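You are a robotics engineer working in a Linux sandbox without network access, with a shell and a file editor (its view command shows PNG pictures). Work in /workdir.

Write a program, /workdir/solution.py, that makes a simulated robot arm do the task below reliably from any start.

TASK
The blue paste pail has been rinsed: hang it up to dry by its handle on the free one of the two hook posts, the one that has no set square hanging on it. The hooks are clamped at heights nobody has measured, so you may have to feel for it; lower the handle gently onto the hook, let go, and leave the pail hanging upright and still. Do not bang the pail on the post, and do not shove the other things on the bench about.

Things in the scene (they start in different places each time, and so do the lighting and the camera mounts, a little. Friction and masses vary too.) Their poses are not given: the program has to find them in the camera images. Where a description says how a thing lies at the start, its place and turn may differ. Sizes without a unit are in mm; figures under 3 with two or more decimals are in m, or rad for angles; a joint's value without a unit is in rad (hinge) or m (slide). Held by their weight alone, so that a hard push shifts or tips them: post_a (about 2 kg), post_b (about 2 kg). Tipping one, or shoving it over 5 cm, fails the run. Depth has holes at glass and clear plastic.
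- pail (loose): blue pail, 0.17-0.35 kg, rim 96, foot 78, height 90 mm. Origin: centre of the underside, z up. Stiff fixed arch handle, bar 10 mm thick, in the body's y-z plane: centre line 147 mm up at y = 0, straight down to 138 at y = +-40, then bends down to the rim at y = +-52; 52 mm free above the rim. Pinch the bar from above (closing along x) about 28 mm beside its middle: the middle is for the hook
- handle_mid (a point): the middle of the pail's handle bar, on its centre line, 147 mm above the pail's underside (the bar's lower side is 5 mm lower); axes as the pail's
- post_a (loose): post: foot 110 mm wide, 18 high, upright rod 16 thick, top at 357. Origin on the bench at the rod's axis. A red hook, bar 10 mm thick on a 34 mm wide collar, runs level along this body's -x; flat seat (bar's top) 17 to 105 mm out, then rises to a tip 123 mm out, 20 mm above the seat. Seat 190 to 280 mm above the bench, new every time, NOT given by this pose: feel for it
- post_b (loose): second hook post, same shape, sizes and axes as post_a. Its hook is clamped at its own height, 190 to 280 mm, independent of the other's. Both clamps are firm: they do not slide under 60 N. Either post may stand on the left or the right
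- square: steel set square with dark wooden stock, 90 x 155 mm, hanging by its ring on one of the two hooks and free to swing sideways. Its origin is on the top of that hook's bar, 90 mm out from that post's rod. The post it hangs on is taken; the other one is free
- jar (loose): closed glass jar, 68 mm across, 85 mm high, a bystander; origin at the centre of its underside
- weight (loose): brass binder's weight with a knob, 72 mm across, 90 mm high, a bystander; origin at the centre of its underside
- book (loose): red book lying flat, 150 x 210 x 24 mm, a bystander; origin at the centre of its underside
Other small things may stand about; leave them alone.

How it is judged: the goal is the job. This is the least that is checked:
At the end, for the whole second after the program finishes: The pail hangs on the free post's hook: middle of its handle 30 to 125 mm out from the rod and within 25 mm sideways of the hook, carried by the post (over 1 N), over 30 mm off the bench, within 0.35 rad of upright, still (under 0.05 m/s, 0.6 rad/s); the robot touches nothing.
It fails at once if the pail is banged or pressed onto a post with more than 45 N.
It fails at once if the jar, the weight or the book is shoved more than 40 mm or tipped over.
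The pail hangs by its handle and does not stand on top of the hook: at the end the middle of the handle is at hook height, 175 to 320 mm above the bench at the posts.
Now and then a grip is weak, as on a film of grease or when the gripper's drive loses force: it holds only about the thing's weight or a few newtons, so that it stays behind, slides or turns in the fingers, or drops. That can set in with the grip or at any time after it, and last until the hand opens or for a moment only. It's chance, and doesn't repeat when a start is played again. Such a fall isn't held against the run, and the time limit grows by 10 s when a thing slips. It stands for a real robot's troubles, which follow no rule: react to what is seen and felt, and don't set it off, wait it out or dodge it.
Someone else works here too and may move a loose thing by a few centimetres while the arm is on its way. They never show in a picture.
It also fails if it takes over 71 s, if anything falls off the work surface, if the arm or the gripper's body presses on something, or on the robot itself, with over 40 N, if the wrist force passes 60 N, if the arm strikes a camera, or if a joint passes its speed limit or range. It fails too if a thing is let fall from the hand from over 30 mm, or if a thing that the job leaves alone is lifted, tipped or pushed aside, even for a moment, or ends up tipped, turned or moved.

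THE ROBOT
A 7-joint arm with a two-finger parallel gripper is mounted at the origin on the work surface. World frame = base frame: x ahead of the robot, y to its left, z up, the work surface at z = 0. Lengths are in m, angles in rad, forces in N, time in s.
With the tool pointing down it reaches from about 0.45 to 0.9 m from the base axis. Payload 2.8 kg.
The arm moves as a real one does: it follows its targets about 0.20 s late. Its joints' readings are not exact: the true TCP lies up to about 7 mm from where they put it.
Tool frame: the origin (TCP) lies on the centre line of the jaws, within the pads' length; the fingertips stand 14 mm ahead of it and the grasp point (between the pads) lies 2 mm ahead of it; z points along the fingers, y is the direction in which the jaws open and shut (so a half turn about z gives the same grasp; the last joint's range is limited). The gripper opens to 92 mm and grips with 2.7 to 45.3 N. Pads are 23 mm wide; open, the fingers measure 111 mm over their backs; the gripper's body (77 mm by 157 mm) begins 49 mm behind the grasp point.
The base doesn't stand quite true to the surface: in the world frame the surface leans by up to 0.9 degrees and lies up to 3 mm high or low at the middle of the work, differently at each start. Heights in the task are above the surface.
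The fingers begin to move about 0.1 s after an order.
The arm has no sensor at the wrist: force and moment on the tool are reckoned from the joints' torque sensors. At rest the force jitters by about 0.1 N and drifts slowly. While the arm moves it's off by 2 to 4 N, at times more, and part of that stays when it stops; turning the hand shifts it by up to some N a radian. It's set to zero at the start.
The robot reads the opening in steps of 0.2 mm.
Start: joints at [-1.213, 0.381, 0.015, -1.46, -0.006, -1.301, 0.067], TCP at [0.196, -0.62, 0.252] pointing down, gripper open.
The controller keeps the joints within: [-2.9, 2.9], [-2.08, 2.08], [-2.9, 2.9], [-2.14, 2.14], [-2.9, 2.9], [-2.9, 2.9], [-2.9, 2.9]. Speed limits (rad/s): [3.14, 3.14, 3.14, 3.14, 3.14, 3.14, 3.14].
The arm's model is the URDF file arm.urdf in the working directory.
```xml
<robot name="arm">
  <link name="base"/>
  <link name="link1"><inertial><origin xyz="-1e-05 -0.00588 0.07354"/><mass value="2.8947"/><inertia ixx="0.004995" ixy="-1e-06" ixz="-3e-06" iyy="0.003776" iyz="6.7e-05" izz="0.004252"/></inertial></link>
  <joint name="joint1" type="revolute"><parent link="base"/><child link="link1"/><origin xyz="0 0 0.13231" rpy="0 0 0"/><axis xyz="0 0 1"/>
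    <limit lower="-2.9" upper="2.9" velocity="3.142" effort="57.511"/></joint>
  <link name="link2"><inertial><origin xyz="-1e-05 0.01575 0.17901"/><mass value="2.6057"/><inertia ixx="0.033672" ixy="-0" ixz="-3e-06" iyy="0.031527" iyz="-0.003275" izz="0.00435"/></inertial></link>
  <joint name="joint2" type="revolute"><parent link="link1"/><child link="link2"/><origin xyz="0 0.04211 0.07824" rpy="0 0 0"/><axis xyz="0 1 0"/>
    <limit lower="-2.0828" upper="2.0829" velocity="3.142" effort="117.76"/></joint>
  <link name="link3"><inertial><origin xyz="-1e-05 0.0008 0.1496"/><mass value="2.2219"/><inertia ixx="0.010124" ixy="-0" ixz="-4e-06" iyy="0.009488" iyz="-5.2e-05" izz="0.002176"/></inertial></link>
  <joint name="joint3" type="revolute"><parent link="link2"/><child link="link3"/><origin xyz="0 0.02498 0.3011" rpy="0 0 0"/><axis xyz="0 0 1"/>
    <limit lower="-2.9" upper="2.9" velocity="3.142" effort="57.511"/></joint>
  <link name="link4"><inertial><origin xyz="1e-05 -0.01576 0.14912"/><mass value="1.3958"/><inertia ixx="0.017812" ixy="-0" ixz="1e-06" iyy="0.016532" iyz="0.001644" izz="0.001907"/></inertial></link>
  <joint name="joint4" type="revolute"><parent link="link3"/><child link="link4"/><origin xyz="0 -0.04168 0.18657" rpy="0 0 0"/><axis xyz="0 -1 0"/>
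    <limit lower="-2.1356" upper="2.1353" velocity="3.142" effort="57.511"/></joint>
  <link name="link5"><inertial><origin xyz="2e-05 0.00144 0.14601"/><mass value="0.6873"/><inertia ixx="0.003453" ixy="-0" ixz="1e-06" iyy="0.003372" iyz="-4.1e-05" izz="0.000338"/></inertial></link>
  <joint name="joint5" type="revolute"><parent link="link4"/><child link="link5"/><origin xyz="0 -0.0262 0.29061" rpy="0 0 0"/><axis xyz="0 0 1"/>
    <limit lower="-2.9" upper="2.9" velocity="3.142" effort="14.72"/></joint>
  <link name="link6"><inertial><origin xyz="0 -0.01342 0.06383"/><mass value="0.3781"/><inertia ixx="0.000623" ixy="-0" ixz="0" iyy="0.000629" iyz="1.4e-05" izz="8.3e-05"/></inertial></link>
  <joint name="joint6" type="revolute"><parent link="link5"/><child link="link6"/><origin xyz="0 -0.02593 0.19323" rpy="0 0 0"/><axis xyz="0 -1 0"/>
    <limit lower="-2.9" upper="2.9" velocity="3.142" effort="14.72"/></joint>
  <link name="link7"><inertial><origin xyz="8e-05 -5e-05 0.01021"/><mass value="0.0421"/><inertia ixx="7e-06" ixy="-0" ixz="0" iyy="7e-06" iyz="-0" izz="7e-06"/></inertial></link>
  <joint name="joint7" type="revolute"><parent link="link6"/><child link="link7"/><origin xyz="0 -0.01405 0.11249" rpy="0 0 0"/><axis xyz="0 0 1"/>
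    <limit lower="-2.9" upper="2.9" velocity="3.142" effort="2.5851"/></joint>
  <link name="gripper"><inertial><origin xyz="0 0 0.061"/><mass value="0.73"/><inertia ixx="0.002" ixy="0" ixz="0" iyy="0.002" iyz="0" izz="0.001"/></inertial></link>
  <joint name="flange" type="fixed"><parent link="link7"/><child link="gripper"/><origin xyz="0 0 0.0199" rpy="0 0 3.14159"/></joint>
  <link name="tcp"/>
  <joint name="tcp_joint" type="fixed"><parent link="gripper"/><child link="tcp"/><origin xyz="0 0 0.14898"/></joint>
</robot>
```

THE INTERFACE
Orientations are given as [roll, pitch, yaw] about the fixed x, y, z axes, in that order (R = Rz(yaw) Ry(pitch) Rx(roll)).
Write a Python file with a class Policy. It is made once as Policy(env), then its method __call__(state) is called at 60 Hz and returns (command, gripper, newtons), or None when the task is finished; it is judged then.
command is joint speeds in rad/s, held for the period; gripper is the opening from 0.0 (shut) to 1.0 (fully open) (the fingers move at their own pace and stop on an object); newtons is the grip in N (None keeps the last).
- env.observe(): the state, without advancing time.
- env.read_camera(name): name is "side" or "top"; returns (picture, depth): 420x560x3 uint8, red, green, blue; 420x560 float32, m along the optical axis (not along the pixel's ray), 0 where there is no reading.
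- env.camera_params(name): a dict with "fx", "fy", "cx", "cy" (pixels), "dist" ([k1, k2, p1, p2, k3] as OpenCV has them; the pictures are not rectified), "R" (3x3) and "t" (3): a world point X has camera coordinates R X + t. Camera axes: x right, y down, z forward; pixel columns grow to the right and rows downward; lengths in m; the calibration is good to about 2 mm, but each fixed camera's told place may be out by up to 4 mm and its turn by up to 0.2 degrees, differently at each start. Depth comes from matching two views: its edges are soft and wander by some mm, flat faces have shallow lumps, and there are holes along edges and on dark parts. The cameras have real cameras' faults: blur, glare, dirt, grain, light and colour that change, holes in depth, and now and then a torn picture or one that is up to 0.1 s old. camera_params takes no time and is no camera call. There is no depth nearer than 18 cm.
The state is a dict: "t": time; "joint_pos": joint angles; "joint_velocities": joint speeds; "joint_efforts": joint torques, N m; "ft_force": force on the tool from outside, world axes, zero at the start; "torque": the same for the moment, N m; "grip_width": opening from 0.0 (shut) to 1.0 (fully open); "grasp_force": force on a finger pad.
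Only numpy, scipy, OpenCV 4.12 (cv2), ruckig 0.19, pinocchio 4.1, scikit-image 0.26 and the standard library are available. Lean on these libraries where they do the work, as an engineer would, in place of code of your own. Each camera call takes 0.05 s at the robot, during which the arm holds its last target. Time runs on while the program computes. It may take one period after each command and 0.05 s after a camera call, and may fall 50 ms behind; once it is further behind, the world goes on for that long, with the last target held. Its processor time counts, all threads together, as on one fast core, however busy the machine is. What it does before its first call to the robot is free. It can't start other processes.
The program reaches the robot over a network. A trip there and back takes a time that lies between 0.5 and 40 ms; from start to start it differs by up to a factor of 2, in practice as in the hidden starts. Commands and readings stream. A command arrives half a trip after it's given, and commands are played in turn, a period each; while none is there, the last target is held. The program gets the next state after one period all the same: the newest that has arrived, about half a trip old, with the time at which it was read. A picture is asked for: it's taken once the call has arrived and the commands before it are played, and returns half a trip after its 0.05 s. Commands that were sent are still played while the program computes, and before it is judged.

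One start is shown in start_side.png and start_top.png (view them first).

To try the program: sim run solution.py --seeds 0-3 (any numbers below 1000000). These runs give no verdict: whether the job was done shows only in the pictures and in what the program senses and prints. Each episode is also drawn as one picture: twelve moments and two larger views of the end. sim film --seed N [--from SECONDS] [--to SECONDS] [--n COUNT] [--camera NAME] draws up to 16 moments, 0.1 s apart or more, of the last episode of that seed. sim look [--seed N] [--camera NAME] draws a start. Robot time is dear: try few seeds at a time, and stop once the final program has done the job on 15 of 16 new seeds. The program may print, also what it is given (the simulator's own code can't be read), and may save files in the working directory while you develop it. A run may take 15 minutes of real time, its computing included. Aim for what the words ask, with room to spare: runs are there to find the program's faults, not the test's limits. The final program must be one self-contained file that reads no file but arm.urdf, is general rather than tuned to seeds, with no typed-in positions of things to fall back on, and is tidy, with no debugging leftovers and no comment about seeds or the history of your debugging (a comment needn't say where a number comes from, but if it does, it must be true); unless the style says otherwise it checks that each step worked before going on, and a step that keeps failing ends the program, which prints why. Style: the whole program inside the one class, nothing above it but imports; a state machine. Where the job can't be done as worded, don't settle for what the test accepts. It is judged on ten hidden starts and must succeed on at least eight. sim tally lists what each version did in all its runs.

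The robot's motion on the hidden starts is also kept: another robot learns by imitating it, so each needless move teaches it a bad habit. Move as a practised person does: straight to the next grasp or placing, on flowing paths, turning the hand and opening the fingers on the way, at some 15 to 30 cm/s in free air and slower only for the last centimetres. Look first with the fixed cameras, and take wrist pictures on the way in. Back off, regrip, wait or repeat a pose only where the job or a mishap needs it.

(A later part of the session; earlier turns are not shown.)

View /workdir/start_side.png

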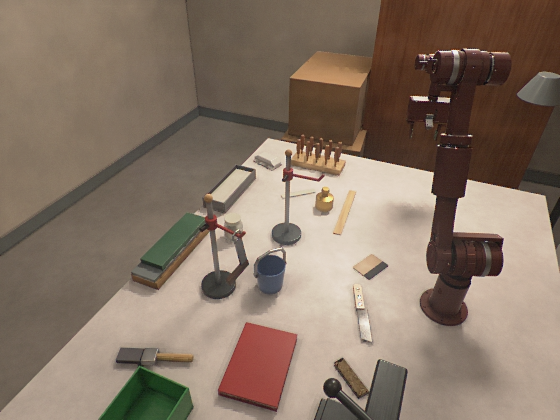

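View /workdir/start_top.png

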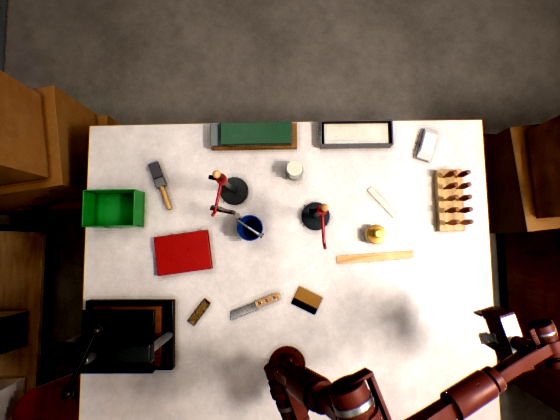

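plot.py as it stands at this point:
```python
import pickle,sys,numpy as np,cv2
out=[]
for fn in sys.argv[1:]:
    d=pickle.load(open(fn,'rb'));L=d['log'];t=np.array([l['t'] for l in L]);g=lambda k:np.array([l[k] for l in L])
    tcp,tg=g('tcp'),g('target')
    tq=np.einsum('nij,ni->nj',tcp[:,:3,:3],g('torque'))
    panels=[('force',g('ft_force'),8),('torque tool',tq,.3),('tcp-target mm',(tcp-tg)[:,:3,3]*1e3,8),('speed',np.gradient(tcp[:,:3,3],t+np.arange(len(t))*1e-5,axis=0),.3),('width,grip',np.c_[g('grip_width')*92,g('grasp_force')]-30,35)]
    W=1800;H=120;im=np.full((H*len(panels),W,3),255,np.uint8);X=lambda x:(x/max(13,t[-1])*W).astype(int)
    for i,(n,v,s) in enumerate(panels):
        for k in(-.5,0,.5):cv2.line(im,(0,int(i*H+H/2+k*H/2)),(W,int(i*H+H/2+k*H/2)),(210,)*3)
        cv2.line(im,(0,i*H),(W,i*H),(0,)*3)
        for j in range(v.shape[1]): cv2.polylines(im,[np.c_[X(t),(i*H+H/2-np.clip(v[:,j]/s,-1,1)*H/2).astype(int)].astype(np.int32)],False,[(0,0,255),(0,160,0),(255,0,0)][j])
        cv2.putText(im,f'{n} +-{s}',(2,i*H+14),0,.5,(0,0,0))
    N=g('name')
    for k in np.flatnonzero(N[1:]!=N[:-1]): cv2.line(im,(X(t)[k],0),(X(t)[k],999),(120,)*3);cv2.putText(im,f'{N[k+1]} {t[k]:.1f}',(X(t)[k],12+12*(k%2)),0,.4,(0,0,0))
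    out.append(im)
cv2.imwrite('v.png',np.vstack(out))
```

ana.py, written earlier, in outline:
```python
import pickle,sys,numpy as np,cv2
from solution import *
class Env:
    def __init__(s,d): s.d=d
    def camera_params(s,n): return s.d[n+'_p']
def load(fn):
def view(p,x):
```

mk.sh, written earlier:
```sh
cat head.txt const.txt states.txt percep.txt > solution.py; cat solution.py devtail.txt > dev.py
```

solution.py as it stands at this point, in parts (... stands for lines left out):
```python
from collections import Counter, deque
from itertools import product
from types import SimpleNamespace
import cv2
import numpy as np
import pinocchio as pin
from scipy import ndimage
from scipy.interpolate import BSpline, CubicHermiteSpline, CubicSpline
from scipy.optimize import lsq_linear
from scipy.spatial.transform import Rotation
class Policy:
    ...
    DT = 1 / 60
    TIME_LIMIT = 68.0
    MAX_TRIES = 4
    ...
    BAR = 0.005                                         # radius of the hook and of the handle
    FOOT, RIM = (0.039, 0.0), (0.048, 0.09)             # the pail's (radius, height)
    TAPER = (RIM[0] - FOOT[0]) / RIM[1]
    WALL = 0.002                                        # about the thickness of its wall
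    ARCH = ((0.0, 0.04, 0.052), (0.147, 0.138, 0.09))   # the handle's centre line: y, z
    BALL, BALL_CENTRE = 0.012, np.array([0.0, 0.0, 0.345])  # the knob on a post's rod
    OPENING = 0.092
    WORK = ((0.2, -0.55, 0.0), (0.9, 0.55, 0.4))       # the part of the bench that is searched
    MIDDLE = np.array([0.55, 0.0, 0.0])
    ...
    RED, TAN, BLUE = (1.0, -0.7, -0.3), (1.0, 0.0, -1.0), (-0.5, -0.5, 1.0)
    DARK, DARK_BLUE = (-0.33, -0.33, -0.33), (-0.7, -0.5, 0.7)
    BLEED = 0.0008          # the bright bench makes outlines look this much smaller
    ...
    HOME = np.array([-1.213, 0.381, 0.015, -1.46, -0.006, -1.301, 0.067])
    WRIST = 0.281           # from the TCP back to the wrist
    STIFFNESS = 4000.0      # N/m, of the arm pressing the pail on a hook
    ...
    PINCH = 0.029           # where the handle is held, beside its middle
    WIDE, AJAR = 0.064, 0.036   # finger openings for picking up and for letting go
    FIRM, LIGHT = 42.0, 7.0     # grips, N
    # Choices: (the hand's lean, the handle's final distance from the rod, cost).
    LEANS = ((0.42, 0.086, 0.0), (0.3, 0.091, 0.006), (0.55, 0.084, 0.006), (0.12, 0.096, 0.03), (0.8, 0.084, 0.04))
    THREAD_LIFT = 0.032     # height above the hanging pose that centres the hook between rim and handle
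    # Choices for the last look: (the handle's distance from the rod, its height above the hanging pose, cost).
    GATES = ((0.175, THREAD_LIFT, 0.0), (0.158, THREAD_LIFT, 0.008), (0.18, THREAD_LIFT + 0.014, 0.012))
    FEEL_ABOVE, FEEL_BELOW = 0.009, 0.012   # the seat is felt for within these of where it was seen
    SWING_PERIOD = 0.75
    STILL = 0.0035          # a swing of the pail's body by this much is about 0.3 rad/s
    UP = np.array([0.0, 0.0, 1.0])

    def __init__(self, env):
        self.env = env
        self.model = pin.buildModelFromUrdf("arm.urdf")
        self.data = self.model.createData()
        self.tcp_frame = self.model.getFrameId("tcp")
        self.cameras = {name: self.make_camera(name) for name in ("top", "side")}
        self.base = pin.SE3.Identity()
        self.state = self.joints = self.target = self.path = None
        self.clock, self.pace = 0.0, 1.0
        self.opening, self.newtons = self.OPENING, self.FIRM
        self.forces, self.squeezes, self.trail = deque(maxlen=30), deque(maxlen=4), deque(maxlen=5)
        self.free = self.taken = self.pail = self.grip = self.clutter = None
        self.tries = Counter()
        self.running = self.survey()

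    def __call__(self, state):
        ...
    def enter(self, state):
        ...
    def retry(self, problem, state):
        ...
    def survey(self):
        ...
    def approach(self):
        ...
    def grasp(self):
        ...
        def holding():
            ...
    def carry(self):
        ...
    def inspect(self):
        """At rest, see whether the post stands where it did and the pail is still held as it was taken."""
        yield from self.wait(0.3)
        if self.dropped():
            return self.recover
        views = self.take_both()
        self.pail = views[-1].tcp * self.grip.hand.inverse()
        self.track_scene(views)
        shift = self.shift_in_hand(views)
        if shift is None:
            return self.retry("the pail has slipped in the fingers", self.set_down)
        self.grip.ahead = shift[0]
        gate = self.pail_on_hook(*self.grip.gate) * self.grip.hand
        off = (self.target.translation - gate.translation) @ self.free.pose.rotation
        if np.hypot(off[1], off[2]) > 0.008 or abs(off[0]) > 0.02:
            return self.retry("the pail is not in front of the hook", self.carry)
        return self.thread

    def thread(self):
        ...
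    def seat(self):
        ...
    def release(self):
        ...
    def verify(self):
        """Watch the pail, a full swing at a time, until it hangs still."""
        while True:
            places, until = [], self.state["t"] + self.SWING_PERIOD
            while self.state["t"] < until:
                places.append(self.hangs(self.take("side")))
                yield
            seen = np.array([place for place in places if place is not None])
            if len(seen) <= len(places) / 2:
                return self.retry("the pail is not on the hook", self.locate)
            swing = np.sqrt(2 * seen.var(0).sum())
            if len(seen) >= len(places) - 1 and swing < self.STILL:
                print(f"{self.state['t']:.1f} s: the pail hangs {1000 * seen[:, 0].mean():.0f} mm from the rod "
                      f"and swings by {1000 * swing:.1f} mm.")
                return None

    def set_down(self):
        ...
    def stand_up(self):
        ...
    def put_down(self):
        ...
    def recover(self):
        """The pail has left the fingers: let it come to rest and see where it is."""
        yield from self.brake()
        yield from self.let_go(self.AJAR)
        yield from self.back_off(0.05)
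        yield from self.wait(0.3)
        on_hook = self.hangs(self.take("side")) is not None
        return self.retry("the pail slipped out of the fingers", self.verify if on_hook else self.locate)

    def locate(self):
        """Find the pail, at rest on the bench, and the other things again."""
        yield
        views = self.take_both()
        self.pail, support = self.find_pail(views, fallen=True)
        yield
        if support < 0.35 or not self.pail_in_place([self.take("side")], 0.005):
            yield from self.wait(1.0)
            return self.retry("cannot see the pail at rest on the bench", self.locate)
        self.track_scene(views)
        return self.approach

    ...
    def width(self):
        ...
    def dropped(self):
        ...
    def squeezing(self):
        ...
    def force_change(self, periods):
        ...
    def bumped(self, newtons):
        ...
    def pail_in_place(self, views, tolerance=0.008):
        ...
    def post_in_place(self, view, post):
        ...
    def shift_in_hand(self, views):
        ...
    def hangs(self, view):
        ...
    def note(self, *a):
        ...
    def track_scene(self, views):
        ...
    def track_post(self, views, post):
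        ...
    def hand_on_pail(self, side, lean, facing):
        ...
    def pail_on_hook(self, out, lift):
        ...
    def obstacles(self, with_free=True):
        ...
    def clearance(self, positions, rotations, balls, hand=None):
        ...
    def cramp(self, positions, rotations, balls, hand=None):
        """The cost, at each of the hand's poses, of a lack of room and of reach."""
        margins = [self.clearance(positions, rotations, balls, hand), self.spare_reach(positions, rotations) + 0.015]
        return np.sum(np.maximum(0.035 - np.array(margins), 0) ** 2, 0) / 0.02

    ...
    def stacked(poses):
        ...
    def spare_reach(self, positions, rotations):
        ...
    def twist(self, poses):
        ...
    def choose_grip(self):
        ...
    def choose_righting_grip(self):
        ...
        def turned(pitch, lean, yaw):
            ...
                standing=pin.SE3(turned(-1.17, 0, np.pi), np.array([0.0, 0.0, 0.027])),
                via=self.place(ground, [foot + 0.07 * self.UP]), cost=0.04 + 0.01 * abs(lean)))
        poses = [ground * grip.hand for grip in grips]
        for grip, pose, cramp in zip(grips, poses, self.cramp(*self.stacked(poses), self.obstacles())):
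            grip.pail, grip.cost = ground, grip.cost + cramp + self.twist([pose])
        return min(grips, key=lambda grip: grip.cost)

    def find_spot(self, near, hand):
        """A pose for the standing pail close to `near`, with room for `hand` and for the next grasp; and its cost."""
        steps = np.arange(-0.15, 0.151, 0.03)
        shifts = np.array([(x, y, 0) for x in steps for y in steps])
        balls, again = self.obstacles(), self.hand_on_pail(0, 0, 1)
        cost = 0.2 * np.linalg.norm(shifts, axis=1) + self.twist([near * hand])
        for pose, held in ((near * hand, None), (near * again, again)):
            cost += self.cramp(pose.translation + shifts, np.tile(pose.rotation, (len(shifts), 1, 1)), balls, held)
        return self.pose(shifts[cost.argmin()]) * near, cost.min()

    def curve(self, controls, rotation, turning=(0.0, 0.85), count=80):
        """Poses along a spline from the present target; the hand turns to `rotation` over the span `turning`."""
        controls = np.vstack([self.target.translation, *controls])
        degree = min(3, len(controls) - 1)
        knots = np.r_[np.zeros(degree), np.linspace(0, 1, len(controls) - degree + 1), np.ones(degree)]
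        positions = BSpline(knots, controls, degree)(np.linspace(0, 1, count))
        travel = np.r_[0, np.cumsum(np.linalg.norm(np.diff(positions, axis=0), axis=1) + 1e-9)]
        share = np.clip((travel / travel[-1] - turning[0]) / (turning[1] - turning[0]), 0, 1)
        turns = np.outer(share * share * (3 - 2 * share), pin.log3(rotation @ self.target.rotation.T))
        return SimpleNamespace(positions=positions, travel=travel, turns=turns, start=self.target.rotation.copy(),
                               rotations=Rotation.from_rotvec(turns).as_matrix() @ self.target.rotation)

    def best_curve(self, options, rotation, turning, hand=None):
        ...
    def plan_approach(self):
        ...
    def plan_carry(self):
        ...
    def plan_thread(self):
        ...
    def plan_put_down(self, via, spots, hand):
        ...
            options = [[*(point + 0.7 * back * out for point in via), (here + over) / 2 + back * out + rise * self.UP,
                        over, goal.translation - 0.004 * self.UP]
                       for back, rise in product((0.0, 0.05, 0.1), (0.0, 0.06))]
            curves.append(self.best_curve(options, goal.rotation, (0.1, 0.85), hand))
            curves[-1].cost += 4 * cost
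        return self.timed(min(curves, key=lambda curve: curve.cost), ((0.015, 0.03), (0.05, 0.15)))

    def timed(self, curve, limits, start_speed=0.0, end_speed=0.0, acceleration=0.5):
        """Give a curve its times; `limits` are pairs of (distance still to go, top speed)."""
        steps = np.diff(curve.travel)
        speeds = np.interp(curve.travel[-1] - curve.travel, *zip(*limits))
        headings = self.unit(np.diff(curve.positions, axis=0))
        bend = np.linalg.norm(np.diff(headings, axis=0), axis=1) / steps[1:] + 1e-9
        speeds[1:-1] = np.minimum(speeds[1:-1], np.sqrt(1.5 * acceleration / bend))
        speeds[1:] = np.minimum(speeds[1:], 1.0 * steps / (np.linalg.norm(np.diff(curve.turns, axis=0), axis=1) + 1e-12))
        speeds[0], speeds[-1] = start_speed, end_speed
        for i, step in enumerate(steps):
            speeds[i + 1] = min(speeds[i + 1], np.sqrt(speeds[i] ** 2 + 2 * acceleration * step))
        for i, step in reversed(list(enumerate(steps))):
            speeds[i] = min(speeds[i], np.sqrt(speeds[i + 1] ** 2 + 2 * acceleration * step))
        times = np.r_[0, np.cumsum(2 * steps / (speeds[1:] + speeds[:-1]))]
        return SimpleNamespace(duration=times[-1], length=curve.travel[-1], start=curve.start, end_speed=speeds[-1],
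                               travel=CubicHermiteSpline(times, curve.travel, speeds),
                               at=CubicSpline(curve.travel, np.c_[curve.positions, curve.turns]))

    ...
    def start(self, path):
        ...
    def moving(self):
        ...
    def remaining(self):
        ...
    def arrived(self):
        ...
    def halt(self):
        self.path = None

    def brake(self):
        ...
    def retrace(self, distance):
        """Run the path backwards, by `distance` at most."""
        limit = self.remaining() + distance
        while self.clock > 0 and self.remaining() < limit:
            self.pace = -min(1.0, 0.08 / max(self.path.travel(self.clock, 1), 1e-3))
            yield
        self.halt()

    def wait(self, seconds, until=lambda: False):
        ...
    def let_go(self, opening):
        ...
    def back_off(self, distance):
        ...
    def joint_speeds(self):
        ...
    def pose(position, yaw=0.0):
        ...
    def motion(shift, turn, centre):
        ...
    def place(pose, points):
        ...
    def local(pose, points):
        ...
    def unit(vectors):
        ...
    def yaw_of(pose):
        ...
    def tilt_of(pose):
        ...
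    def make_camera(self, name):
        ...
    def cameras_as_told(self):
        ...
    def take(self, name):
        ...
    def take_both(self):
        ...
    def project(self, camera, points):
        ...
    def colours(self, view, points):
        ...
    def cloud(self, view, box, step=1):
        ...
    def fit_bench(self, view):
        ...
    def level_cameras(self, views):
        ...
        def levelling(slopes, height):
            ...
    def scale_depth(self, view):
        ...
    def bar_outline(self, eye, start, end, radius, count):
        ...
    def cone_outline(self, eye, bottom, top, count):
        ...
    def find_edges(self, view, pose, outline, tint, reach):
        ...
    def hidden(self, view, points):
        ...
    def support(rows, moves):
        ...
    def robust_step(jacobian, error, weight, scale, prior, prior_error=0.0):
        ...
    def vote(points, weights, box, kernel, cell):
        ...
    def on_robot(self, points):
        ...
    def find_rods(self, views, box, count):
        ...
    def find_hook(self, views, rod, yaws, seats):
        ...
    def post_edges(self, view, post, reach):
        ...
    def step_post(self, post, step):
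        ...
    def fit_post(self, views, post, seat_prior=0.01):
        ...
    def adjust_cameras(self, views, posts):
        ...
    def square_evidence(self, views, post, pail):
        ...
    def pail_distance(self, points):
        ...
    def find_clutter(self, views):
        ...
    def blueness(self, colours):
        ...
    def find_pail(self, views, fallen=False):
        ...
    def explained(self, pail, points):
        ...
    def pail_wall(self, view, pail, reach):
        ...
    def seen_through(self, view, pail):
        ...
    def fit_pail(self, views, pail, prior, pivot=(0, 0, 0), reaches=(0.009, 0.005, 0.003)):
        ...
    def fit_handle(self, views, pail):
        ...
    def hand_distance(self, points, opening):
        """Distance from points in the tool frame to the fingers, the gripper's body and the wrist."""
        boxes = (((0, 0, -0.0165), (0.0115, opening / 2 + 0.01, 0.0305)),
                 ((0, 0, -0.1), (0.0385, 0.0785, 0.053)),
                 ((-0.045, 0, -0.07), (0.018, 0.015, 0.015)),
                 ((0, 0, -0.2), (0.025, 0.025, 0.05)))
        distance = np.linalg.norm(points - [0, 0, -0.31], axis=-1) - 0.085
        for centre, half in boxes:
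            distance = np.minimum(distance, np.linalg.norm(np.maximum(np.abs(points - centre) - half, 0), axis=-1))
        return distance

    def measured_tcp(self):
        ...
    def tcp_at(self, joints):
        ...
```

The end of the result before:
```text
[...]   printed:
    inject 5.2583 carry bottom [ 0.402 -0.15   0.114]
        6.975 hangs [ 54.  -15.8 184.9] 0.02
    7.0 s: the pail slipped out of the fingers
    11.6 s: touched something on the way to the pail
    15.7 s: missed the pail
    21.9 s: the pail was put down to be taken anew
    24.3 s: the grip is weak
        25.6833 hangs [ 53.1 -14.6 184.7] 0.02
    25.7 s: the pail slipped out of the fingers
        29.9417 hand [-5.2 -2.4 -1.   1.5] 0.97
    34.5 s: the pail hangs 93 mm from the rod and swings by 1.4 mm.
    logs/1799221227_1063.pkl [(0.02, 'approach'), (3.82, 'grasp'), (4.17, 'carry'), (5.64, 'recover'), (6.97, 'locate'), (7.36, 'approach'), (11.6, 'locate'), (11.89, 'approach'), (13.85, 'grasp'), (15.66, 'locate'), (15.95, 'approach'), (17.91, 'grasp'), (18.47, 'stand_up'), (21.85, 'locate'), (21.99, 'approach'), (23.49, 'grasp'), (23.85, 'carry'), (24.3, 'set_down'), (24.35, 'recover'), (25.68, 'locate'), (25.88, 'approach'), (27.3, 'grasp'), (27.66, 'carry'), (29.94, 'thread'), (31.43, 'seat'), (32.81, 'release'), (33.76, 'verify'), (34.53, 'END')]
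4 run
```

```bash
cd /workdir; sim film --seed 0 --from 11 --to 18.5 --n 16; sim film --seed 1 --from 11.5 --to 20.5 --n 16;  sim film --seed 5 --from 9.5 --to 22 --n 16; python plot.py logs/*1064* logs/*1063*
```

```text
picture: /workdir/pics/part_1_0.png
picture: /workdir/pics/part_2_1.png
picture: /workdir/pics/part_3_5.png
```

View /workdir/pics/part_1_0.png

View /workdir/pics/part_2_1.png

View /workdir/v.png

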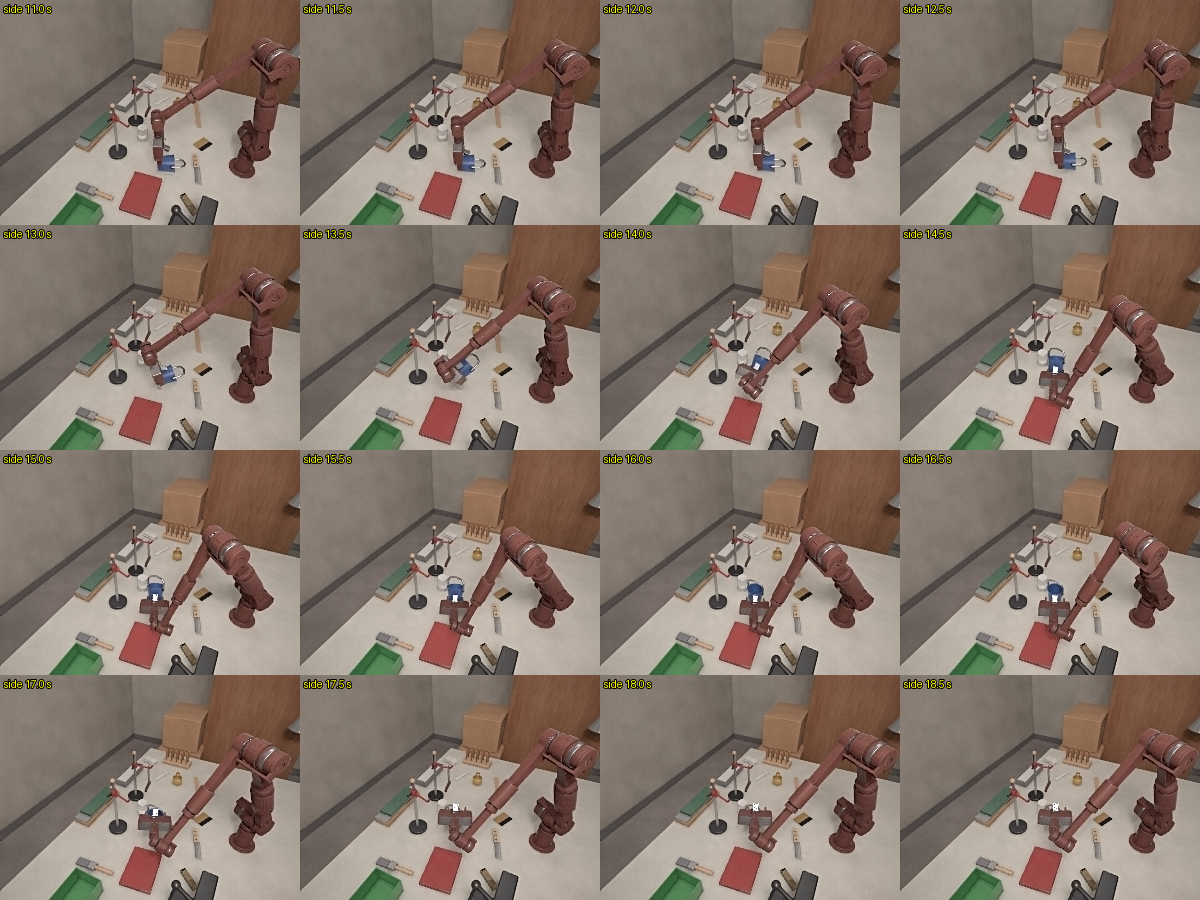

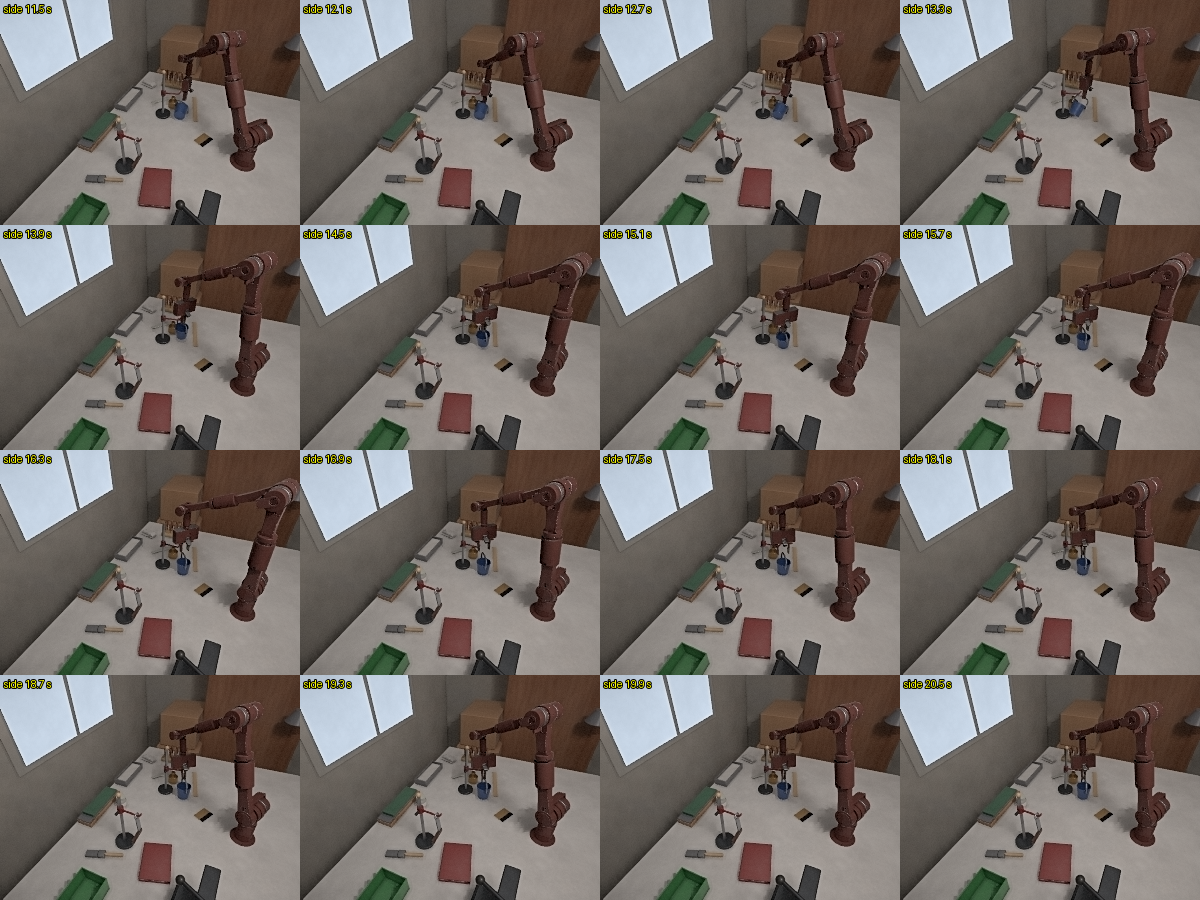

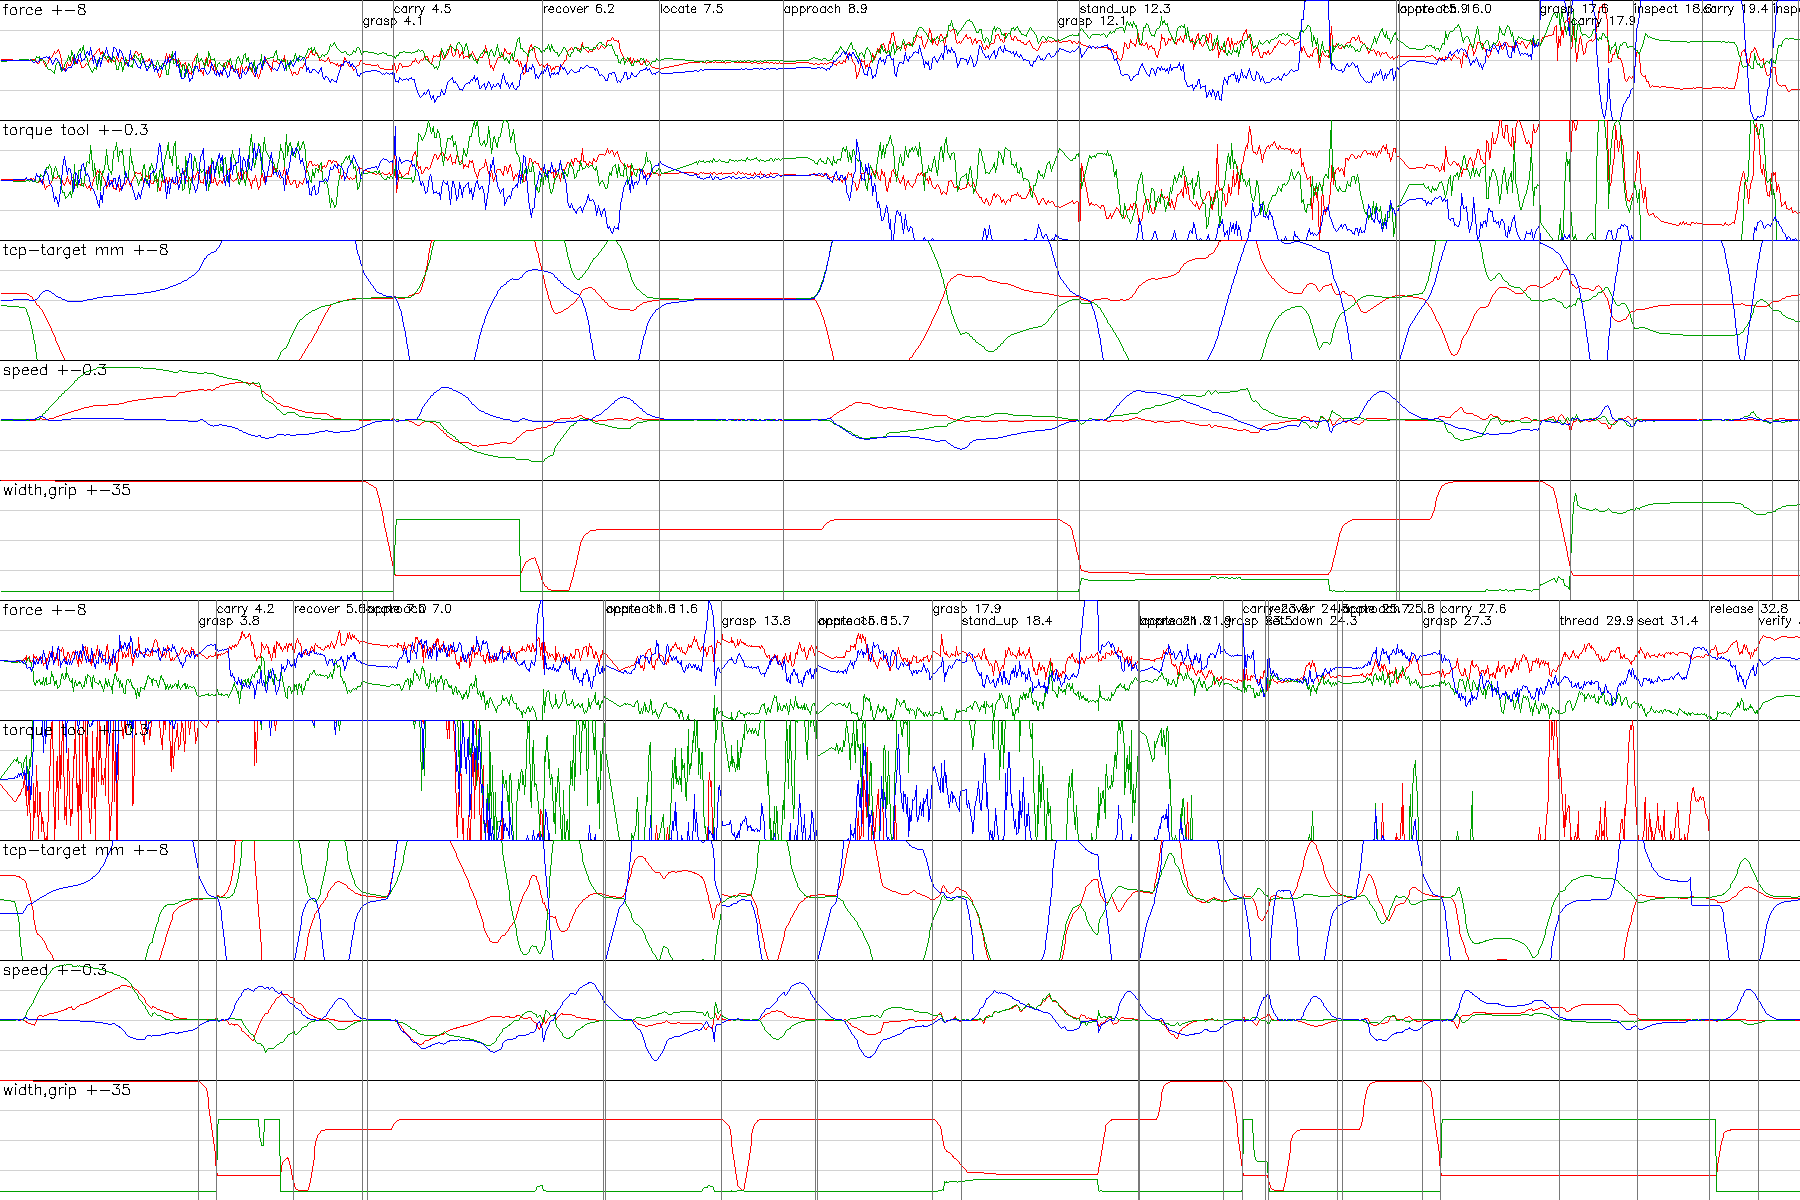

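```bash
cd /workdir; cat > t10.py <<'E'
from ana import *
d,p=load(sys.argv[1]);r=[]
print(p.grip)
for l in d['log']:
    if 16<l['t']<19 and int(l['t']*60)%8==0: print(l['t'],l['name'],l['tcp'][:3,3]*1e3,l['tcp'][:3,2]*100,l['ft_force'],round(l['grasp_force'],1),np.round(l['joint_pos'],2).tolist())
for x in d['pics']:
    if 15.5<x[0]<19: r.append(overlay(p,view(p,x),p.grip.pail,3,50))
cv2.imwrite('v.png',np.vstack([np.hstack((r+[r[0]*0]*5)[k:k+5]) for k in (0,5)]))
E
python t10.py logs/*1064*
```

View /workdir/v.png

```text
namespace(pail=SE3(array([[ 0.8, -0.6,  0. ,  0.4],[ 0.6,  0.8,  0. , -0.2],[ 0. ,  0. ,  1. , -0. ],[ 0. ,  0. ,  0. ,  1. ]])), hand=SE3(array([[ 0. , -1. ,  0. ,  0. ],[-1. , -0. ,  0.3, -0. ],[-0.3, -0. , -1. ,  0.1],[ 0. ,  0. ,  0. ,  1. ]])), opening=0.064, width=0.01, newtons=42.0, gate=[0.175, 0.032], out=0.091, ahead=np.float64(0.00037871061115330937), cost=np.float64(0.13837407042423766))
16.275 approach [ 415.1 -171.1  208.1] [   0.    0. -100.] [ 0.5  1.9 -0.4] 0.0 [-0.3, 0.04, -0.0, -1.97, 0.0, -1.16, 0.4]
16.4083 approach [ 415.7 -171.3  208.8] [   0.1   -0.  -100. ] [ 0.2  1.6 -0. ] 0.0 [-0.3, 0.04, -0.0, -1.96, 0.0, -1.16, 0.4]
16.5417 approach [ 417.6 -175.   207.6] [  -0.9    0.9 -100. ] [0.2 3.8 1.1] 0.0 [-0.31, 0.06, -0.0, -1.95, 0.01, -1.17, 0.39]
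16.675 approach [ 423.4 -186.6  202.8] [ -3.6   4.1 -99.9] [-1.   3.2  1.5] 0.0 [-0.34, 0.1, -0.0, -1.91, 0.03, -1.2, 0.39]
16.8083 approach [ 428.2 -199.4  196.4] [ -7.8   9.3 -99.3] [ 0.6  1.7 -0. ] 0.0 [-0.38, 0.16, -0.0, -1.86, 0.06, -1.25, 0.39]
16.9417 approach [ 429.8 -210.   187.7] [-11.5  14.6 -98.3] [ 1.4  2.3 -0.3] 0.0 [-0.41, 0.22, -0.0, -1.82, 0.09, -1.29, 0.4]
17.075 approach [ 432.1 -211.   178.3] [-14.3  18.9 -97.2] [1.9 2.3 1.5] 0.6 [-0.43, 0.26, -0.0, -1.8, 0.11, -1.32, 0.42]
17.2083 approach [ 432.4 -212.1  169.1] [-16.1  21.7 -96.3] [1.8 4.4 0.5] 0.2 [-0.44, 0.29, -0.0, -1.79, 0.13, -1.34, 0.43]
17.3417 approach [ 431.7 -212.8  161. ] [-17.   23.2 -95.8] [2.1 2.9 0.6] 0.9 [-0.45, 0.3, -0.0, -1.79, 0.14, -1.34, 0.43]
17.475 approach [ 432.8 -214.3  154.5] [-17.   23.5 -95.7] [2.6 2.1 0. ] 0.1 [-0.45, 0.32, -0.0, -1.79, 0.14, -1.33, 0.43]
17.8667 grasp [ 435.  -215.4  146.9] [-16.3  23.6 -95.8] [5.3 3.3 6.9] 3.1 [-0.45, 0.32, -0.0, -1.79, 0.14, -1.31, 0.43]
17.8833 grasp [ 434.9 -215.2  146.6] [-16.3  23.6 -95.8] [5.1 4.2 5.9] 2.7 [-0.45, 0.33, -0.0, -1.79, 0.14, -1.31, 0.43]
18.0 carry [ 432.5 -214.1  146.3] [-17.1  24.  -95.6] [ 0.4  4.7 11.9] 50.3 [-0.45, 0.33, -0.0, -1.79, 0.14, -1.31, 0.43]
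18.2667 carry [ 432.2 -213.7  147.8] [-17.1  24.1 -95.5] [ 7.   2.7 -6.1] 46.8 [-0.45, 0.32, -0.0, -1.79, 0.14, -1.32, 0.43]
18.2833 carry [ 431.9 -213.4  148.4] [-17.3  24.2 -95.5] [ 7.4  3.5 -7. ] 46.7 [-0.45, 0.32, -0.0, -1.79, 0.14, -1.32, 0.43]
18.4 carry [ 428.6 -214.   154.5] [-17.9  24.4 -95.3] [ 0.7  1.7 -8.5] 46.3 [-0.45, 0.32, -0.0, -1.79, 0.14, -1.34, 0.44]
18.6667 inspect [ 429.6 -218.1  151.9] [-17.   23.8 -95.6] [1.  1.2 3.9] 48.9 [-0.46, 0.32, -0.01, -1.79, 0.14, -1.32, 0.43]
18.6833 inspect [ 429.7 -218.1  151.8] [-17.1  23.8 -95.6] [1.  1.2 4.4] 48.4 [-0.46, 0.32, -0.01, -1.79, 0.14, -1.32, 0.43]
18.8 inspect [ 429.8 -218.2  151.2] [-17.1  23.8 -95.6] [-2.9  3.  14.9] 50.4 [-0.46, 0.32, -0.01, -1.79, 0.14, -1.32, 0.43]
```

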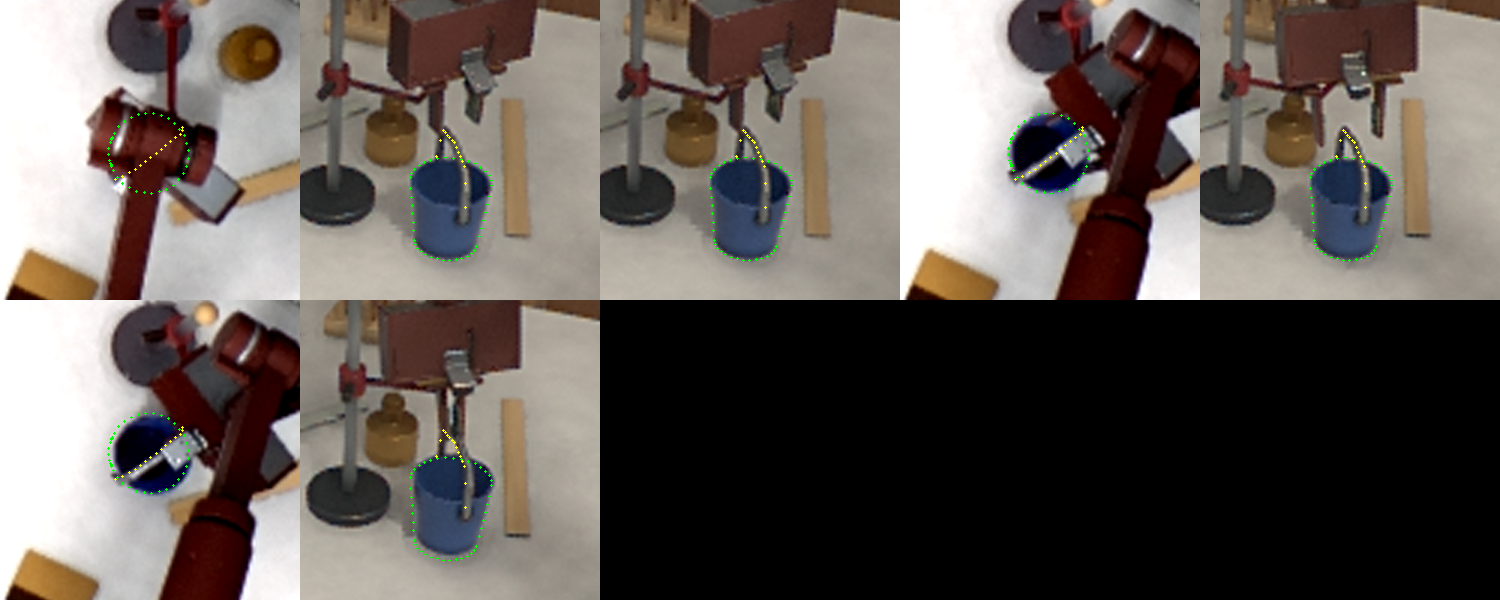

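```bash
cd /workdir; python - <<'E'
s=open('percep.txt').read()
s=s.replace('''            distance = np.minimum(distance, np.linalg.norm(np.maximum(np.abs(points - centre) - half, 0), axis=-1))
''','''            x, y, z = (np.abs(points[..., i] - centre[i]) - half[i] for i in range(3))
            outside = np.sqrt(np.maximum(x, 0) ** 2 + np.maximum(y, 0) ** 2 + np.maximum(z, 0) ** 2)
            distance = np.minimum(distance, outside + np.minimum(np.maximum(np.maximum(x, y), z), 0))
''').replace('"""Distance from points in the tool frame','"""Signed distance from points in the tool frame')
open('percep.txt','w').write(s)
s=open('states.txt').read()
def sub(name,new,nxt):
    global s
    a=s.index('    def '+name+'(');b=s.index(nxt,a);s=s[:a]+new+s[b:]
s=s.replace('''        margins = [self.clearance(positions, rotations, balls, hand), self.spare_reach(positions, rotations) + 0.015]
        return np.sum(np.maximum(0.035 - np.array(margins), 0) ** 2, 0) / 0.02
''','''        room, reach = self.clearance(positions, rotations, balls, hand), self.spare_reach(positions, rotations)
        return 50 * (np.maximum(0.035 - room, 0) ** 2 + np.maximum(0.02 - reach, 0) ** 2) + 20 * np.maximum(0.008 - room, 0)
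''')
sub('find_spot','''    def find_spot(self, near, hand):
        """A pose for the standing pail close to `near`, with room for `hand` and for the next grasp; and its cost."""
        steps = np.arange(-0.21, 0.211, 0.035)
        shifts = np.array([(x, y, 0) for x in steps for y in steps])
        balls, again = self.obstacles(), self.hand_on_pail(0, 0, 1)
        overhead = np.linalg.norm((near.translation + shifts)[:, None, :2] - balls[balls[:, 2] > 0.15, :2], axis=2).min(1)
        askew = abs(near.rotation[:, 1] @ self.free.pose.rotation[:, 0])
        cost = 0.2 * np.linalg.norm(shifts, axis=1) + np.maximum(0.13 - overhead, 0) + 0.02 * askew + self.twist([near * hand])
        for pose, held in ((near * hand, None), (near * again, again)):
            cost += self.cramp(pose.translation + shifts, np.tile(pose.rotation, (len(shifts), 1, 1)), balls, held)
        return self.pose(shifts[cost.argmin()]) * near, cost.min()

''','    def curve(')
s=s.replace('''        self.path = None

    def brake''','''        self.path = None

    def brake''')
s=s.replace('''            self.pace = -min(1.0, 0.08 / max(self.path.travel(self.clock, 1), 1e-3))
            yield
        self.halt()
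''','''            self.pace = -min(1.0, 0.08 / max(self.path.travel(self.clock, 1), 1e-3))
            yield
        self.halt()
        yield from self.wait(0.3)
''')
s=s.replace('''        yield from self.wait(0.3)
        if self.dropped():
            return self.recover
        views''','''        yield from self.wait(0.25)
        if self.dropped():
            return self.recover
        views''')
s=s.replace('''            yield from self.wait(1.0)
            return self.retry("cannot see the pail at rest on the bench", self.locate)
        self.track_scene(views)
        return self.approach
''','''            return self.retry("cannot see the pail at rest on the bench", self.step_aside)
        self.track_scene(views)
        return self.approach

    def step_aside(self):
        """Give the pail time to come to rest, and move the hand away if it is in the side camera's line of sight."""
        sight = np.linspace(self.place(self.pail, [0, 0, 0.045]), self.cameras["side"].pose.translation, 60)
        if self.hand_distance(self.local(self.target, sight), self.opening).min() > 0.06 and not self.pail_hidden:
            yield from self.wait(1.0)
            return self.locate
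        self.start(self.plan_step_aside())
        while self.moving() or not self.arrived():
            yield
        return self.locate
''')
s=s.replace('''        sight = np.linspace(self.place(self.pail, [0, 0, 0.045]), self.cameras["side"].pose.translation, 60)
        if self.hand_distance(self.local(self.target, sight), self.opening).min() > 0.06 and not self.pail_hidden:
''','''        if self.target.translation[2] > self.ASIDE_HEIGHT - 0.01:
''').replace("Give the pail time to come to rest, and move the hand away if it is in the side camera's line of sight.","Take the hand up and away from the side camera, out of its line of sight; or, once there, give the pail time.")
s=s.replace('''    def timed(''','''    def plan_step_aside(self):
        here = self.target.translation
        bearing = np.arctan2(here[1], here[0]) - 0.35
        end = np.array([0.41 * np.cos(bearing), 0.41 * np.sin(bearing), self.ASIDE_HEIGHT])
        upright = pin.Quaternion.FromTwoVectors(self.target.rotation[:, 2], -self.UP).matrix() @ self.target.rotation
        inward = -self.unit(here * [1, 1, 0])
        options = [[here + rise * self.UP + pull * inward, end] for rise, pull in product((0.04, 0.15), (0.0, 0.1))]
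        return self.timed(self.best_curve(options, upright, (0.0, 1.0)), ((0.0, 0.22),))

    def timed(''')
open('states.txt','w').write(s)
s=open('const.txt').read()
s=s.replace("    SWING_PERIOD","    ASIDE_HEIGHT = 0.35\n    SWING_PERIOD")
open('const.txt','w').write(s)
E
sh mk.sh; cat > mc.py <<'E'
exec(open('t3.py').read().split("T=[]")[0])
from multiprocessing import Pool
d=pickle.load(open(fs[0],'rb'))
def one(seed):
    rng=np.random.default_rng(seed);U=rng.uniform
    p=P0;p.joints=p.HOME.copy();p.target=p.tcp_at(p.joints);p.path=None;p.clutter=np.array([[2.,2,0,.01]])
    while True:
        posts=[SimpleNamespace(pose=p.pose([U(.56,.73),y,0],np.pi+U(-.3,.3)),seat=U(.19,.28)) for y in (U(.07,.38),U(-.33,-.07))]
        r,b=U(.42,.58),U(-.53,.37);p.pail=p.pose([r*np.cos(b),r*np.sin(b),0],U(-.7,.95))
        if np.linalg.norm(posts[0].pose.translation-posts[1].pose.translation)<.21: continue
        if min(np.linalg.norm(p.place(q.pose,[x,0,0])-p.pail.translation)-m for q in posts for x,m in((0,.125),(.09,.07),(.123,.06)))>0: break
    k=rng.integers(2);p.free,p.taken=posts[k],posts[1-k];p.grip=g=p.choose_grip();o=[seed,g.cost,np.arccos(-g.hand.rotation[2,2])]
    for plan,hand in ((p.plan_approach,None),(p.plan_carry,g.hand)):
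        p.start(plan());P=[];Q=[];V=[]
        while p.moving(): V.append(p.joint_speeds());P.append(p.tcp_at(p.joints).copy());Q.append(p.joints)
        o+=[p.clearance(*p.stacked(P),p.obstacles(),hand).min()*1e3,np.linalg.norm(pin.log3(P[-1].rotation.T@p.target.rotation)),np.abs(V).max(),np.abs(Q)[:,6].max(),p.path.duration]
    return o
P0=Policy(Env(d));P0.state=d['state'];P0.joints=P0.HOME.copy()
for _ in P0.survey():pass
np.set_printoptions(precision=2)
R=np.array(Pool(4).map(one,range(400)))
print('seed cost lean | clr err v q7 T | clr err v q7 T');print(np.percentile(R,[0,2,5,50,95,98,100],axis=0))
print(R[(R[:,3]<5)|(R[:,8]<5)|(R[:,4]>.03)|(R[:,9]>.03)])
E
time python mc.py
```

```text
seed cost lean | clr err v q7 T | clr err v q7 T
[[  0.     0.     0.12   4.41   0.     0.38   0.16   2.69 -13.72   0.     0.3    0.51   1.19]
 [  7.98   0.     0.12  15.6    0.     0.4    0.28   2.77   7.57   0.     0.35   0.67   1.32]
 [ 19.95   0.     0.12  22.46   0.     0.43   0.42   2.86  15.16   0.     0.39   0.78   1.41]
 [199.5    0.     0.42  55.33   0.     0.62   0.95   3.71  20.63   0.     0.62   1.52   2.04]
 [379.05   0.05   0.42 120.59   0.     2.     2.22   4.55  20.63   0.     1.35   2.36   3.24]
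 [391.02   0.1    0.55 135.42   0.     2.     2.35   4.67  20.63   0.     1.51   2.42   3.42]
 [399.     0.36   0.8  200.79   0.     2.     2.47   4.98  20.63   0.     2.     2.76   3.85]]
[[ 24.     0.02   0.42  18.67   0.     0.47   0.96   4.05  -4.83   0.     0.56   0.96   3.1 ]
 [231.     0.     0.42  73.06   0.     0.57   0.91   3.11  -1.42   0.     0.57   1.79   3.03]
 [248.     0.02   0.42  24.62   0.     2.     2.21   3.7  -12.     0.     0.45   2.36   2.57]
 [312.     0.     0.42  44.46   0.     0.8    1.94   4.39 -13.72   0.     0.71   2.06   3.18]
 [352.     0.18   0.12   4.41   0.     0.59   0.73   3.22   4.42   0.     0.54   0.85   1.64]]

real	0m14.497s
user	0m46.587s
sys	0m0.202s
```

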